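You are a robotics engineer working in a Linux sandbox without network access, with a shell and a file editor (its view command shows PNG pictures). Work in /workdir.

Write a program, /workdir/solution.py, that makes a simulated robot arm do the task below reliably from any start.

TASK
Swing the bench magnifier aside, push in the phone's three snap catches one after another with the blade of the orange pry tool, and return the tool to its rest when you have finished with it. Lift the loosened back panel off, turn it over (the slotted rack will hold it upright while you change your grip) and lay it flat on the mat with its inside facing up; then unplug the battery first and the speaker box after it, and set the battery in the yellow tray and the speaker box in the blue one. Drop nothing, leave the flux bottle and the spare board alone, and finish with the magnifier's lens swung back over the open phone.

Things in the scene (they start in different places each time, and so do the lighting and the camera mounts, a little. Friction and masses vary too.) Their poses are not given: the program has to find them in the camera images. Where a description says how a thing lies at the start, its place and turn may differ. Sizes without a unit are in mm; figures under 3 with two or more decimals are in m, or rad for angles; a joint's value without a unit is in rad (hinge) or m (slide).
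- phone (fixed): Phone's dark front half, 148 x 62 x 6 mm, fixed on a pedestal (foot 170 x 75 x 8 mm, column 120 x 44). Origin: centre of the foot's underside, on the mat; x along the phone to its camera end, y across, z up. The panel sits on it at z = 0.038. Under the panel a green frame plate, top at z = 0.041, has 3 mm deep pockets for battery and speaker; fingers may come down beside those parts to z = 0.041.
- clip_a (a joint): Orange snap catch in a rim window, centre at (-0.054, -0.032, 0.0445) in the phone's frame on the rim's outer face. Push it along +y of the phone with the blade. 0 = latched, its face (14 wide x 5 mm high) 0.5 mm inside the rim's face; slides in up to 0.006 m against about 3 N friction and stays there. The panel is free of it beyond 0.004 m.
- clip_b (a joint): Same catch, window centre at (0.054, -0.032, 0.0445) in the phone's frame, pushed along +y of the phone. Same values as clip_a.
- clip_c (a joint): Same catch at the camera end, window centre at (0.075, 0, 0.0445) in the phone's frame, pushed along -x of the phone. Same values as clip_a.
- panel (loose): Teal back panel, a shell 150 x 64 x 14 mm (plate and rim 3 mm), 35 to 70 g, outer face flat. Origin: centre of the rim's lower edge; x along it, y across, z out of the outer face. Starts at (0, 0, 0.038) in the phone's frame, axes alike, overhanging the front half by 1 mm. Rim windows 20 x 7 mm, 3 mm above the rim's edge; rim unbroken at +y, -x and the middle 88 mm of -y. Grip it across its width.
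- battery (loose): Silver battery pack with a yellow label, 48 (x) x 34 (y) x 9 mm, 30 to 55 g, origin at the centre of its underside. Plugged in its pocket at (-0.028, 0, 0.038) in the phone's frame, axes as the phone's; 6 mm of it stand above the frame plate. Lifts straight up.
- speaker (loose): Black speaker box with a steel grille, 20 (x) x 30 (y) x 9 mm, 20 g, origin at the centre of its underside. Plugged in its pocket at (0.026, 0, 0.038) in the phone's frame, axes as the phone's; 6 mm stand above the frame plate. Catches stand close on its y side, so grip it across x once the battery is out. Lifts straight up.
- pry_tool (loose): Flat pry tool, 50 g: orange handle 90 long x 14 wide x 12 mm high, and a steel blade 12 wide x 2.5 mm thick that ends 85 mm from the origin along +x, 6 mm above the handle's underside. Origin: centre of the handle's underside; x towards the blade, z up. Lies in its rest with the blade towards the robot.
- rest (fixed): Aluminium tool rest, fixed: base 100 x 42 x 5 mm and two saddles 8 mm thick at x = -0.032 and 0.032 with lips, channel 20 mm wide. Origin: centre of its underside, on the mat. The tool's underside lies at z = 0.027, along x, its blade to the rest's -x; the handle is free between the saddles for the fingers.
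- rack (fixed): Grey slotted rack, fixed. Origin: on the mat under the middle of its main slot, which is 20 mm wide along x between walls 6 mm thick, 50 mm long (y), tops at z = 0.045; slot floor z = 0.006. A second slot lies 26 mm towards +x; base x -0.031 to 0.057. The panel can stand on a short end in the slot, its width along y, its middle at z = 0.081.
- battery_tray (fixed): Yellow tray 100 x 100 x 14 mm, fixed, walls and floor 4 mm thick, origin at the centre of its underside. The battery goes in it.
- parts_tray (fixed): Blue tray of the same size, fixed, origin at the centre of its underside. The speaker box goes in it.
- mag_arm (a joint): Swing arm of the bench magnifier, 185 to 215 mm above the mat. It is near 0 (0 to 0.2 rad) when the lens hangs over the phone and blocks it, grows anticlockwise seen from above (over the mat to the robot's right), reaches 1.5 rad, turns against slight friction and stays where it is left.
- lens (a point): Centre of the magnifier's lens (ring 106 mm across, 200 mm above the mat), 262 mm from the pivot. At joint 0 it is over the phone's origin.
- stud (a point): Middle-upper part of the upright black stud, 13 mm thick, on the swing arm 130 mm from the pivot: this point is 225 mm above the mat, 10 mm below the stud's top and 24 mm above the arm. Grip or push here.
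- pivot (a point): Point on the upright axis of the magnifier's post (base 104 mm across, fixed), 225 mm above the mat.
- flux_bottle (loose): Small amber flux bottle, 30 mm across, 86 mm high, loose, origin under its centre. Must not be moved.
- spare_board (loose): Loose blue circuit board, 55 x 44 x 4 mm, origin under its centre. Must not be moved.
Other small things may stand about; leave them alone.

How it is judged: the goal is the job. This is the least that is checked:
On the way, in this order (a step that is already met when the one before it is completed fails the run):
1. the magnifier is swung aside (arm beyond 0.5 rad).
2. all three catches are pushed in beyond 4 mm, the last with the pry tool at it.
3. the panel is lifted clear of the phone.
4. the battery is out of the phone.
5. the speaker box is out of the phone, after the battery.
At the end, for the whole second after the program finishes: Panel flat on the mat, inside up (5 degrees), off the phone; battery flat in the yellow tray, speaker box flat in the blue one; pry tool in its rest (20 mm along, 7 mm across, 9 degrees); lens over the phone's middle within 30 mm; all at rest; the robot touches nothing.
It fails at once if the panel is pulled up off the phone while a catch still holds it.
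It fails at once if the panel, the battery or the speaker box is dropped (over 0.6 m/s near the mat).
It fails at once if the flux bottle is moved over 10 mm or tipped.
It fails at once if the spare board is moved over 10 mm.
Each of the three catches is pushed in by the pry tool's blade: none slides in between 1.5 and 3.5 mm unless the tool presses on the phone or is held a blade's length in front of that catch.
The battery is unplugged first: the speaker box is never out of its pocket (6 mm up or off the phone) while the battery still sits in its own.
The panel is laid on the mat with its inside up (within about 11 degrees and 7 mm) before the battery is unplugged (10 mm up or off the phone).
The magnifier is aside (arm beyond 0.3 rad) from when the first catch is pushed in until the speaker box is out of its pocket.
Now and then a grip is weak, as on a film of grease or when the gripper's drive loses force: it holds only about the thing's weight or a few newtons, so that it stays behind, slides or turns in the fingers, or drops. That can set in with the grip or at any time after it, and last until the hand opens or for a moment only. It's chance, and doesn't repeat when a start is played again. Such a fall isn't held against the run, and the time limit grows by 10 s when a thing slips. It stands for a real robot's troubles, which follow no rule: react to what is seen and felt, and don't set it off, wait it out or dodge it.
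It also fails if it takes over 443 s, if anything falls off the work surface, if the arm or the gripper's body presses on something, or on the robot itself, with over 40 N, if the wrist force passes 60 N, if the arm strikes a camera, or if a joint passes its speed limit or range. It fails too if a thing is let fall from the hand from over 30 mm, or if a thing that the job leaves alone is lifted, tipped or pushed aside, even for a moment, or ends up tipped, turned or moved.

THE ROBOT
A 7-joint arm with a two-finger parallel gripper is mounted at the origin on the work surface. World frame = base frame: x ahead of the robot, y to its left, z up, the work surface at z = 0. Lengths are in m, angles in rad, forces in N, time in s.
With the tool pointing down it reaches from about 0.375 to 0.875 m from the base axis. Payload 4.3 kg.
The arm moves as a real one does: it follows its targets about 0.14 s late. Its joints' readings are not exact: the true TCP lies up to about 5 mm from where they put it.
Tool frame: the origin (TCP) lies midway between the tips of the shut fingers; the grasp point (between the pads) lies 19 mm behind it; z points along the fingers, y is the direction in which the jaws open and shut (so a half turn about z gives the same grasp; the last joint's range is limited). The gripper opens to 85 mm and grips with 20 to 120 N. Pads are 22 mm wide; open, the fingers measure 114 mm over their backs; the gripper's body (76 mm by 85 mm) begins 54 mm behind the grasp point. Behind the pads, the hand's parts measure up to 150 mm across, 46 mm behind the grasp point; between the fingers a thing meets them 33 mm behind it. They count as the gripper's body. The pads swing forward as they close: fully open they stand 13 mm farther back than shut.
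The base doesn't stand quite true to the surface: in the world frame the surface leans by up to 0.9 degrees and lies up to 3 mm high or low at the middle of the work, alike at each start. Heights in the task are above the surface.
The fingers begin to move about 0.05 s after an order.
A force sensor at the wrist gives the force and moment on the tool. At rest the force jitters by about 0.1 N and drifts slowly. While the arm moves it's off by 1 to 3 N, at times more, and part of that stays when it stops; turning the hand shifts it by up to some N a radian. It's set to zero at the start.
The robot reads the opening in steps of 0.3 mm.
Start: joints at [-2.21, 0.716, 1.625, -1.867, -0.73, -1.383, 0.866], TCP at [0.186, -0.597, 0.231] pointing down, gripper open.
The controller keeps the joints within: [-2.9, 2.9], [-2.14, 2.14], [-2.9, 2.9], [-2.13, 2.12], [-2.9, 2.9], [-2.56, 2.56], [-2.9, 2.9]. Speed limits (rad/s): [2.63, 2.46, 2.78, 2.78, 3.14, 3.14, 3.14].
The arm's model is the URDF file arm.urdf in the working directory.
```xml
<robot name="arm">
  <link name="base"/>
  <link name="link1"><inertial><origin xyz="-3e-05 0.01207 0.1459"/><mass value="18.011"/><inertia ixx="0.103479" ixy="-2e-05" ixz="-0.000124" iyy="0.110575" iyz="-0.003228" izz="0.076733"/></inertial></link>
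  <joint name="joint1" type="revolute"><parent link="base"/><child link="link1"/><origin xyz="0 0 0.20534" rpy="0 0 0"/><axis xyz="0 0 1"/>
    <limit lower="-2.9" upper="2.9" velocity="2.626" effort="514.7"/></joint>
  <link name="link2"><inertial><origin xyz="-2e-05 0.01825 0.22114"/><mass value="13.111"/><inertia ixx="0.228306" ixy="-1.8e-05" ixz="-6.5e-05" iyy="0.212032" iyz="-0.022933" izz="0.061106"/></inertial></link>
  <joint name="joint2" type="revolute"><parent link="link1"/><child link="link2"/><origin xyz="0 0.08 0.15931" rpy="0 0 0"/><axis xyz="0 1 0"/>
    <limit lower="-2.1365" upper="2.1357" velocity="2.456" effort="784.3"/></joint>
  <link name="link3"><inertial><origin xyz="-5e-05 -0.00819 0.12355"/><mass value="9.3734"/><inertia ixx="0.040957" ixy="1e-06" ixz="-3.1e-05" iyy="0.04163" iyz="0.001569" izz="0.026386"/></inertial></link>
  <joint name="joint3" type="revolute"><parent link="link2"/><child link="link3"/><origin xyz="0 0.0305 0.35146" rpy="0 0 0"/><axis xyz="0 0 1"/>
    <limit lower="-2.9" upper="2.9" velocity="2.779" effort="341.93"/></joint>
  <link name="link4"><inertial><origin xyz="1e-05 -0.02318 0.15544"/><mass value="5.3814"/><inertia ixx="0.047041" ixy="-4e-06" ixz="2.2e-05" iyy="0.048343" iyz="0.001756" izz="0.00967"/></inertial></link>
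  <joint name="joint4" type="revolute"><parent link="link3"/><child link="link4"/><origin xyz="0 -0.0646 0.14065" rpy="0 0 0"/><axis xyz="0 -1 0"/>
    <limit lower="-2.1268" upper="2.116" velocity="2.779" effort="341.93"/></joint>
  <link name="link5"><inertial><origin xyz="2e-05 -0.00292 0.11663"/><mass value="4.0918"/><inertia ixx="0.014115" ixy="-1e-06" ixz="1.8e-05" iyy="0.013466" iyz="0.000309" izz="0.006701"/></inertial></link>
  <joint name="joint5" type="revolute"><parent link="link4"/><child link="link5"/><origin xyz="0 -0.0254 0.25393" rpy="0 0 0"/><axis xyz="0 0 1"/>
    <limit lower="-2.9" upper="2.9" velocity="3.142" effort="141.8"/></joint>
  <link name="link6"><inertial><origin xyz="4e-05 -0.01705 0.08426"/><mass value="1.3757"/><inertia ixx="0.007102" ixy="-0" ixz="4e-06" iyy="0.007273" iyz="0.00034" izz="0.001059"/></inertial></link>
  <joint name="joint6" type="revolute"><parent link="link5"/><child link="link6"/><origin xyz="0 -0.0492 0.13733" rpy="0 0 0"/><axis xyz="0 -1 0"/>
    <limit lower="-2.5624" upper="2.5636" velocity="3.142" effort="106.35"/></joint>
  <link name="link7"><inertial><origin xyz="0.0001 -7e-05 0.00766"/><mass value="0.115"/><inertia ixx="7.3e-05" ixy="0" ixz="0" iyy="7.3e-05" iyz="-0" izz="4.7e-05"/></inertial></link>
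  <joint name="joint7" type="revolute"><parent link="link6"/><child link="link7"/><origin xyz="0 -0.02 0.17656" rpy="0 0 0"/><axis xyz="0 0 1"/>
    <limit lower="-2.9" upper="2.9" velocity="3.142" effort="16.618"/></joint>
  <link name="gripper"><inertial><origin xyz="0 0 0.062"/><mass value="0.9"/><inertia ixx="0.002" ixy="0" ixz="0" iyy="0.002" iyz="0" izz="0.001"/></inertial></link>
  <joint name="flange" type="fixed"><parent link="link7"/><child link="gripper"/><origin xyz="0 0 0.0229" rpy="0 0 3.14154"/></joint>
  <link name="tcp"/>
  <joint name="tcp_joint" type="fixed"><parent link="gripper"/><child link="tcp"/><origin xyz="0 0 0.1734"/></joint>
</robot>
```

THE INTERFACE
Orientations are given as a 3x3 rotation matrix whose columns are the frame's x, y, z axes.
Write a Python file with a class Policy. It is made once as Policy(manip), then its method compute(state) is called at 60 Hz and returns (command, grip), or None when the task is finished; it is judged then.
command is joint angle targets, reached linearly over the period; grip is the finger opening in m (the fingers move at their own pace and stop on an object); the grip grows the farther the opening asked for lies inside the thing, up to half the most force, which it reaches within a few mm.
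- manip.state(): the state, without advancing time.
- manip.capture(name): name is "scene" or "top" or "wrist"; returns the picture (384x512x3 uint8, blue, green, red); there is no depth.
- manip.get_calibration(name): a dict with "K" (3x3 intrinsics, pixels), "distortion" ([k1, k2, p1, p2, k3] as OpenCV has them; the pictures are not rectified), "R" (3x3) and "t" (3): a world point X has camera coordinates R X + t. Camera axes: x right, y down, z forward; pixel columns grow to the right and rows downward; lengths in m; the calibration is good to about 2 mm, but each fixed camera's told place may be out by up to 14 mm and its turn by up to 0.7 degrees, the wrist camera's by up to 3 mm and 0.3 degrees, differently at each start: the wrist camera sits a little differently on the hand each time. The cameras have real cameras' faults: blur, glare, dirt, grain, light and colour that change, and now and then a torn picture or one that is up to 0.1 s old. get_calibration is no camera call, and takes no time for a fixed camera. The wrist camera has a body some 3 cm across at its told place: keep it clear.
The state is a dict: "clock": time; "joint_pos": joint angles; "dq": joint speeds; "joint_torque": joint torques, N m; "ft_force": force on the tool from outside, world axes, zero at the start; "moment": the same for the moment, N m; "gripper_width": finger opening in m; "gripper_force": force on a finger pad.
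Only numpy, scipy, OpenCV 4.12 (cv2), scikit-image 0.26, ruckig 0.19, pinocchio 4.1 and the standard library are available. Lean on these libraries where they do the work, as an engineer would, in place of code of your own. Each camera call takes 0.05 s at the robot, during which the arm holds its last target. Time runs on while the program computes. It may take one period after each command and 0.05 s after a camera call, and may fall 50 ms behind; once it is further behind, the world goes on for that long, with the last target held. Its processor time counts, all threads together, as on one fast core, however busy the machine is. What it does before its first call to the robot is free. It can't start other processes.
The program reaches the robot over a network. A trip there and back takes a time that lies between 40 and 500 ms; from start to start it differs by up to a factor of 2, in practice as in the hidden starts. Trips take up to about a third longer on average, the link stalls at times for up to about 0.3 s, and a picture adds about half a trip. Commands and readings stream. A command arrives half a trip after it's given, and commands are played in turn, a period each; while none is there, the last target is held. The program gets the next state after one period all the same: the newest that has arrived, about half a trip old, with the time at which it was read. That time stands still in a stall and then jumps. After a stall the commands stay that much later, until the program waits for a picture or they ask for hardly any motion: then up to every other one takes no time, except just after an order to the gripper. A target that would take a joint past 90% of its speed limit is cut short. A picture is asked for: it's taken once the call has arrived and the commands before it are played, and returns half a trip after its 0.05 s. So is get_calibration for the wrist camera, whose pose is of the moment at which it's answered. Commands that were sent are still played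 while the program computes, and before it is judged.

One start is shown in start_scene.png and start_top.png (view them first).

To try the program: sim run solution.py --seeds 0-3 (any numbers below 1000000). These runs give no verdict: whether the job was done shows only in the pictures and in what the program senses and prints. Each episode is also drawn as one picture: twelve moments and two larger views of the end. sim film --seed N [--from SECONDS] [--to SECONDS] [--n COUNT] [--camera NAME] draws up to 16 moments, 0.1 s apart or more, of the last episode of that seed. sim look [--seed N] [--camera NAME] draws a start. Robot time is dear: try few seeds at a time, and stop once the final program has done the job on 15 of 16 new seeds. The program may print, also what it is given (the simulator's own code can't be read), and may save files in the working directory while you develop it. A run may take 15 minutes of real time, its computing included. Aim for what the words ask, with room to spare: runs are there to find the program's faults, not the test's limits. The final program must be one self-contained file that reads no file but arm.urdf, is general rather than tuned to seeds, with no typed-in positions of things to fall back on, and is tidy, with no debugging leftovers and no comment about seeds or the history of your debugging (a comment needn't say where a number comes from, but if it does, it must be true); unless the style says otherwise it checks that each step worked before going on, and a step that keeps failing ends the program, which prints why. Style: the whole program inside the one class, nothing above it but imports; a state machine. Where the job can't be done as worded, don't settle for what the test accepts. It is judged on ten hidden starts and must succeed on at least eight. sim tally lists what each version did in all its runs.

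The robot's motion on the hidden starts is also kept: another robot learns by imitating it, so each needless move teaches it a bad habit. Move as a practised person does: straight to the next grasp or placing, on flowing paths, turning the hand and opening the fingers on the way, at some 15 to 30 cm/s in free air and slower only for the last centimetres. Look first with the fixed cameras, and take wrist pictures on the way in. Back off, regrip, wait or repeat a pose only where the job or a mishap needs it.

View /workdir/start_scene.png

View /workdir/start_top.png

```bash
cd /workdir; ls -la; sim --help; sim run --help; sim look --help; sim film --help; nproc; python -V; cat arm.urdf | head -5
```

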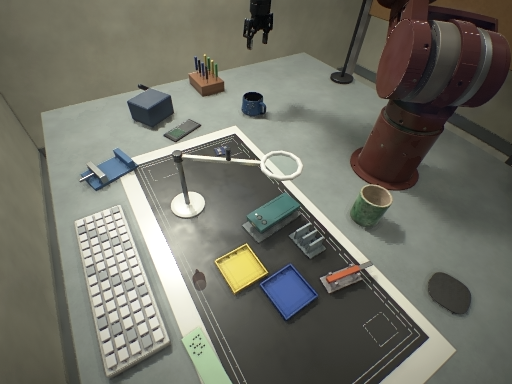

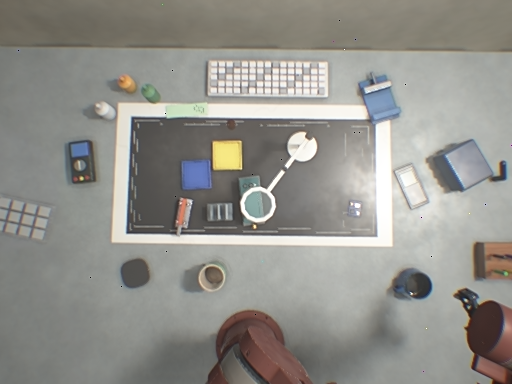

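```text
total 460
drwxr-xr-x  3 agent agent   4096 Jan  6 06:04 .
drwxr-xr-x 23 root  root    4096 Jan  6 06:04 ..
-rw-r--r--  1 agent agent   3497 Jan  1  1970 arm.urdf
drwxr-xr-x  2 agent agent   4096 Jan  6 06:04 pics
-rw-r--r--  1 agent agent 250058 Jan  1  1970 start_scene.png
-rw-r--r--  1 agent agent 197062 Jan  1  1970 start_top.png
usage: sim [-h] {run,look,film,tally} ...

positional arguments:
  {run,look,film,tally}

options:
  -h, --help            show this help message and exit
usage: sim run [-h] [--seeds SEEDS] [--film] program

positional arguments:
  program

options:
  -h, --help     show this help message and exit
  --seeds SEEDS
  --film
usage: sim look [-h] [--seed SEED] [--camera CAMERA]

options:
  -h, --help       show this help message and exit
  --seed SEED
  --camera CAMERA
usage: sim film [-h] [--seed SEED] [--from START] [--to STOP] [--n N]
                [--camera CAMERA]

options:
  -h, --help       show this help message and exit
  --seed SEED
  --from START
  --to STOP
  --n N
  --camera CAMERA
4
Python 3.13.15
<robot name="arm">
  <link name="base"/>
  <link name="link1"><inertial><origin xyz="-3e-05 0.01207 0.1459"/><mass value="18.011"/><inertia ixx="0.103479" ixy="-2e-05" ixz="-0.000124" iyy="0.110575" iyz="-0.003228" izz="0.076733"/></inertial></link>
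  <joint name="joint1" type="revolute"><parent link="base"/><child link="link1"/><origin xyz="0 0 0.20534" rpy="0 0 0"/><axis xyz="0 0 1"/>
    <limit lower="-2.9" upper="2.9" velocity="2.626" effort="514.7"/></joint>
```

```bash
cd /workdir; ls pics; for s in 0 1 2 3; do for c in top scene wrist; do sim look --seed $s --camera $c; done; done; ls -la pics; sim tally
```

```text
picture: /workdir/pics/look_1.png
picture: /workdir/pics/look_2.png
picture: /workdir/pics/look_3.png
picture: /workdir/pics/look_4.png
picture: /workdir/pics/look_5.png
picture: /workdir/pics/look_6.png
picture: /workdir/pics/look_7.png
picture: /workdir/pics/look_8.png
picture: /workdir/pics/look_9.png
picture: /workdir/pics/look_10.png
picture: /workdir/pics/look_11.png
picture: /workdir/pics/look_12.png
total 3108
drwxr-xr-x 2 agent agent   4096 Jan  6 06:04 .
drwxr-xr-x 3 agent agent   4096 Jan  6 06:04 ..
-rw-r--r-- 1 agent agent 194735 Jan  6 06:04 look_1.png
-rw-r--r-- 1 agent agent 289953 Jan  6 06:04 look_10.png
-rw-r--r-- 1 agent agent 250391 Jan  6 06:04 look_11.png
-rw-r--r-- 1 agent agent 150367 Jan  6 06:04 look_12.png
-rw-r--r-- 1 agent agent 427330 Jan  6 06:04 look_2.png
-rw-r--r-- 1 agent agent 252139 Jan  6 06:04 look_3.png
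-rw-r--r-- 1 agent agent 232082 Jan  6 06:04 look_4.png
-rw-r--r-- 1 agent agent 268193 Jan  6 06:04 look_5.png
-rw-r--r-- 1 agent agent 251644 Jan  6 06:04 look_6.png
-rw-r--r-- 1 agent agent 438307 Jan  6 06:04 look_7.png
-rw-r--r-- 1 agent agent 249808 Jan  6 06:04 look_8.png
-rw-r--r-- 1 agent agent 145042 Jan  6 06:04 look_9.png
no runs yet
```

```bash
cd /workdir; mkdir -p dev; cat > dev/mont.py <<'E'
import cv2,sys,numpy as np
def mont(ims,c):
    ims=list(ims)
    while len(ims)%c: ims.append(np.zeros_like(ims[0]))
    return np.vstack([np.hstack(ims[i:i+c]) for i in range(0,len(ims),c)])
if __name__=="__main__":
    ims=[cv2.imread(f) for f in sys.argv[3:]]
    cv2.imwrite(sys.argv[1],mont(ims,int(sys.argv[2])))
E
python -c "
import cv2
for i in range(1,13): print(cv2.imread(f'pics/look_{i}.png').shape)"
python dev/mont.py dev/m.png 3 pics/look_{1..12}.png
```

View /workdir/dev/m.png

```text
(384, 512, 3)
(384, 512, 3)
(384, 512, 3)
(384, 512, 3)
(384, 512, 3)
(384, 512, 3)
(384, 512, 3)
(384, 512, 3)
(384, 512, 3)
(384, 512, 3)
(384, 512, 3)
(384, 512, 3)
```

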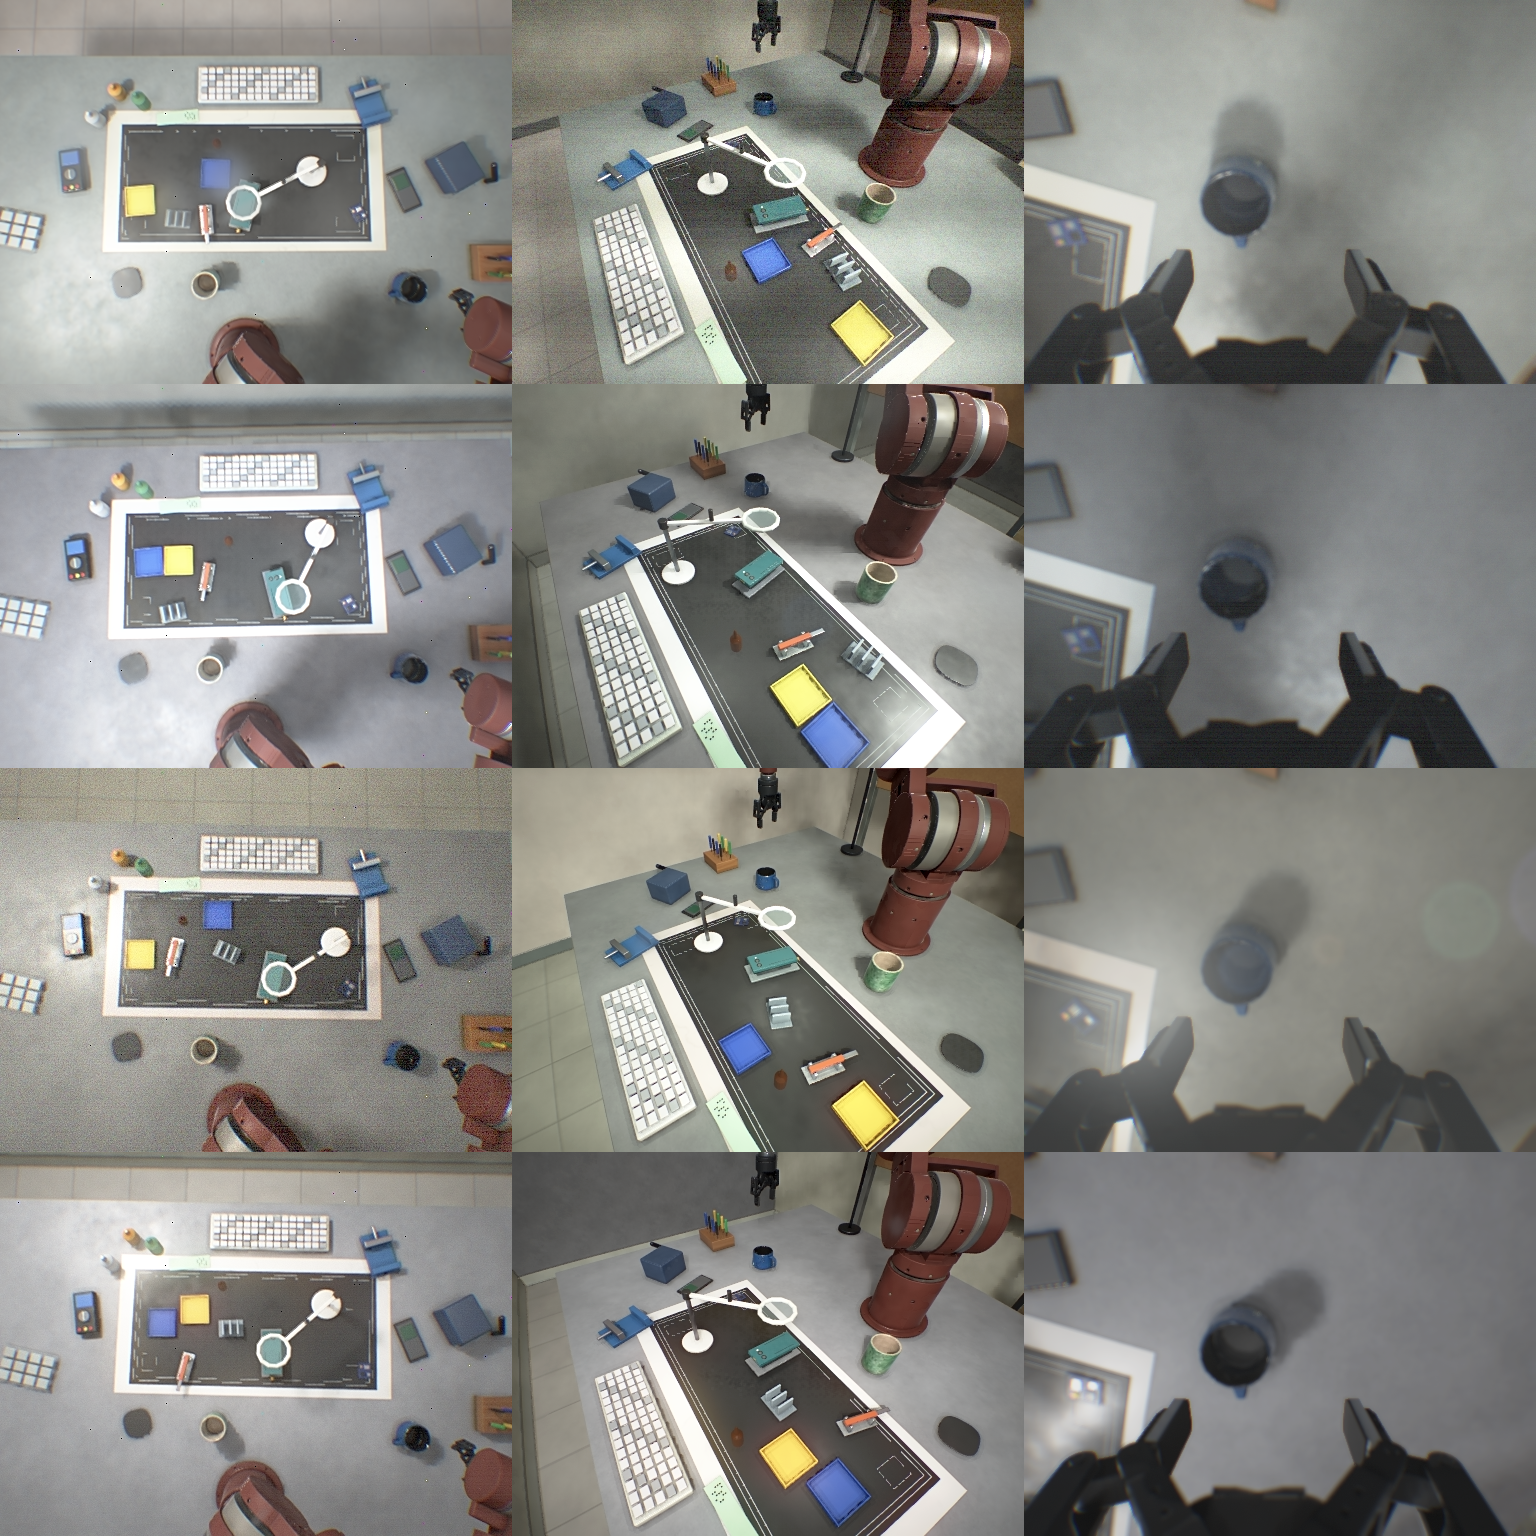

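```bash
cd /workdir; mkdir -p data; cat > dev/cap.py <<'E'
import numpy as np, pickle, time, os
class Policy:
    def __init__(s,m):
        s.m=m
    def compute(s,st):
        m=s.m
        d={'state':st}
        for c in('top','scene','wrist'):
            t=m.state()['clock']
            d[c]=[m.capture(c) for _ in range(3 if c!='wrist' else 1)]
            d[c+'_cal']=m.get_calibration(c)
            print(c,t,m.state()['clock'])
        n=len([f for f in os.listdir('/workdir/data') if f.startswith('start')])
        import hashlib
        h=hashlib.md5(np.array(d['top_cal']['t']).tobytes()).hexdigest()[:6]
        pickle.dump(d,open(f'/workdir/data/start_{h}.pkl','wb'))
        print(h,st)
        for c in('top','scene','wrist'): print(c,d[c+'_cal'])
        return None
E
time sim run dev/cap.py --seeds 0-1; ls data pics
```

```text
seed 0: ran (4.88 s)
  peaks (forces smoothed over 0.04 s; joint_speed as a share of its limit): {'wrist_N': 0.05, 'joint_speed': 0.0}
  printed:
    top 0.0 1.2583
    scene 1.2583 2.675
    wrist 2.675 3.4333
    e1767c {'clock': 0.0, 'joint_pos': array([-2.21039711,  0.71620894,  1.6243215 , -1.86708319, -0.72986053,
           -1.38330632,  0.86590453]), 'dq': array([-1.83061568e-03, -7.58339298e-04, -1.52790555e-03,  1.71033151e-04,
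            8.80247651e-04,  2.43146458e-03,  8.25346481e-06]), 'joint_torque': array([-6.01199538e-01, -1.13934979e+02,  2.06227215e+01,  2.94963380e+01,
           -1.69803654e+00, -3.38587184e-03,  4.16489379e-03]), 'ft_force': array([0., 0., 0.]), 'moment': array([-0.00146942, -0.00095048, -0.00221025]), 'gripper_force': 0.0, 'gripper_width': 0.085407}
    top {'K': array([[394.696,   0.   , 253.036],
           [  0.   , 394.696, 173.66 ],
           [  0.   ,   0.   ,   1.   ]]), 'distortion': array([0., 0., 0., 0., 0.]), 'R': array([[-1.30217342e-02, -9.99914832e-01, -8.73922471e-04],
           [-9.92176265e-01,  1.30294743e-02, -1.24163166e-01],
           [ 1.24163978e-01, -7.49734611e-04, -9.92261429e-01]]), 't': array([-0.02167859,  0.61133286,  1.32714182])}
    scene {'K': array([[260.304,   0.   , 240.532],
           [  0.   , 259.232, 197.212],
           [  0.   ,   0.   ,   1.   ]]), 'distortion': array([ 0.023, -0.038,  0.   ,  0.   ,  0.   ]), 'R': array([[-0.86346921,  0.50430438,  0.00990037],
           [ 0.38048798,  0.66410552, -0.64357809],
           [-0.33113414, -0.55194289, -0.76531642]]), 't': array([ 0.50399494, -0.11342692,  0.9800149 ])}
    wrist {'K': array([[266.98666667,   0.        , 255.5       ],
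           [  0.        , 270.77333333, 191.5       ],
           [  0.        ,   0.        ,   1.        ]]), 'distortion': array([-0.0428, -0.001 ,  0.    ,  0.    ,  0.    ]), 'R': array([[-9.54635826e-01, -2.97775729e-01, -2.35007113e-04],
           [-2.81265430e-01,  9.01445943e-01,  3.29066816e-01],
           [-9.77762649e-02,  3.14205071e-01, -9.44306611e-01]]), 't': array([-0.00818022,  0.54677678,  0.58617937])}
seed 1: ran (6.12 s)
  peaks (forces smoothed over 0.04 s; joint_speed as a share of its limit): {'wrist_N': 0.05, 'joint_speed': 0.0}
  printed:
    top 0.0 1.7083
    scene 1.7083 3.5833
    wrist 3.5833 4.6167
    c1b9e4 {'clock': 0.0, 'joint_pos': array([-2.21039406,  0.71621173,  1.62431724, -1.86708623, -0.72985967,
           -1.38329824,  0.8658985 ]), 'dq': array([-1.57045966e-03, -9.76361605e-05,  1.86633498e-03,  1.71010339e-03,
            1.10356733e-03,  1.08105174e-03,  5.17946523e-04]), 'joint_torque': array([-6.00596602e-01, -1.13930492e+02,  2.06248783e+01,  2.95016786e+01,
           -1.69404010e+00, -1.66277281e-03,  4.09464854e-03]), 'ft_force': array([0., 0., 0.]), 'moment': array([ 0.00218109, -0.00499024,  0.00147641]), 'gripper_force': 0.0, 'gripper_width': 0.085407}
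    top {'K': array([[394.696,   0.   , 253.036],
           [  0.   , 394.696, 173.66 ],
           [  0.   ,   0.   ,   1.   ]]), 'distortion': array([0., 0., 0., 0., 0.]), 'R': array([[-0.01970989, -0.9997467 , -0.01086548],
           [-0.99089761,  0.02098061, -0.13297271],
           [ 0.13316699,  0.0081457 , -0.99106014]]), 't': array([0.00837464, 0.59770037, 1.33976389])}
    scene {'K': array([[260.304,   0.   , 240.532],
           [  0.   , 259.232, 197.212],
           [  0.   ,   0.   ,   1.   ]]), 'distortion': array([ 0.023, -0.038,  0.   ,  0.   ,  0.   ]), 'R': array([[-0.84220783,  0.53914695,  0.00255607],
           [ 0.41057911,  0.64442882, -0.64508627],
           [-0.3494435 , -0.54224724, -0.76410547]]), 't': array([ 0.49506057, -0.14956685,  0.94717599])}
    wrist {'K': array([[266.98666667,   0.        , 255.5       ],
           [  0.        , 270.77333333, 191.5       ],
           [  0.        ,   0.        ,   1.        ]]), 'distortion': array([-0.0428, -0.001 ,  0.    ,  0.    ,  0.    ]), 'R': array([[-9.54635787e-01, -2.97775854e-01, -2.35223019e-04],
           [-2.81265591e-01,  9.01445807e-01,  3.29067052e-01],
           [-9.77761817e-02,  3.14205345e-01, -9.44306528e-01]]), 't': array([-0.0081796 ,  0.54677711,  0.58617791])}
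2 run
data:
start_c1b9e4.pkl
start_e1767c.pkl

pics:
look_1.png
look_10.png
look_11.png
look_12.png
look_2.png
look_3.png
look_4.png
look_5.png
look_6.png
look_7.png
look_8.png
look_9.png

real	0m10.112s
user	0m0.048s
sys	0m0.000s
```

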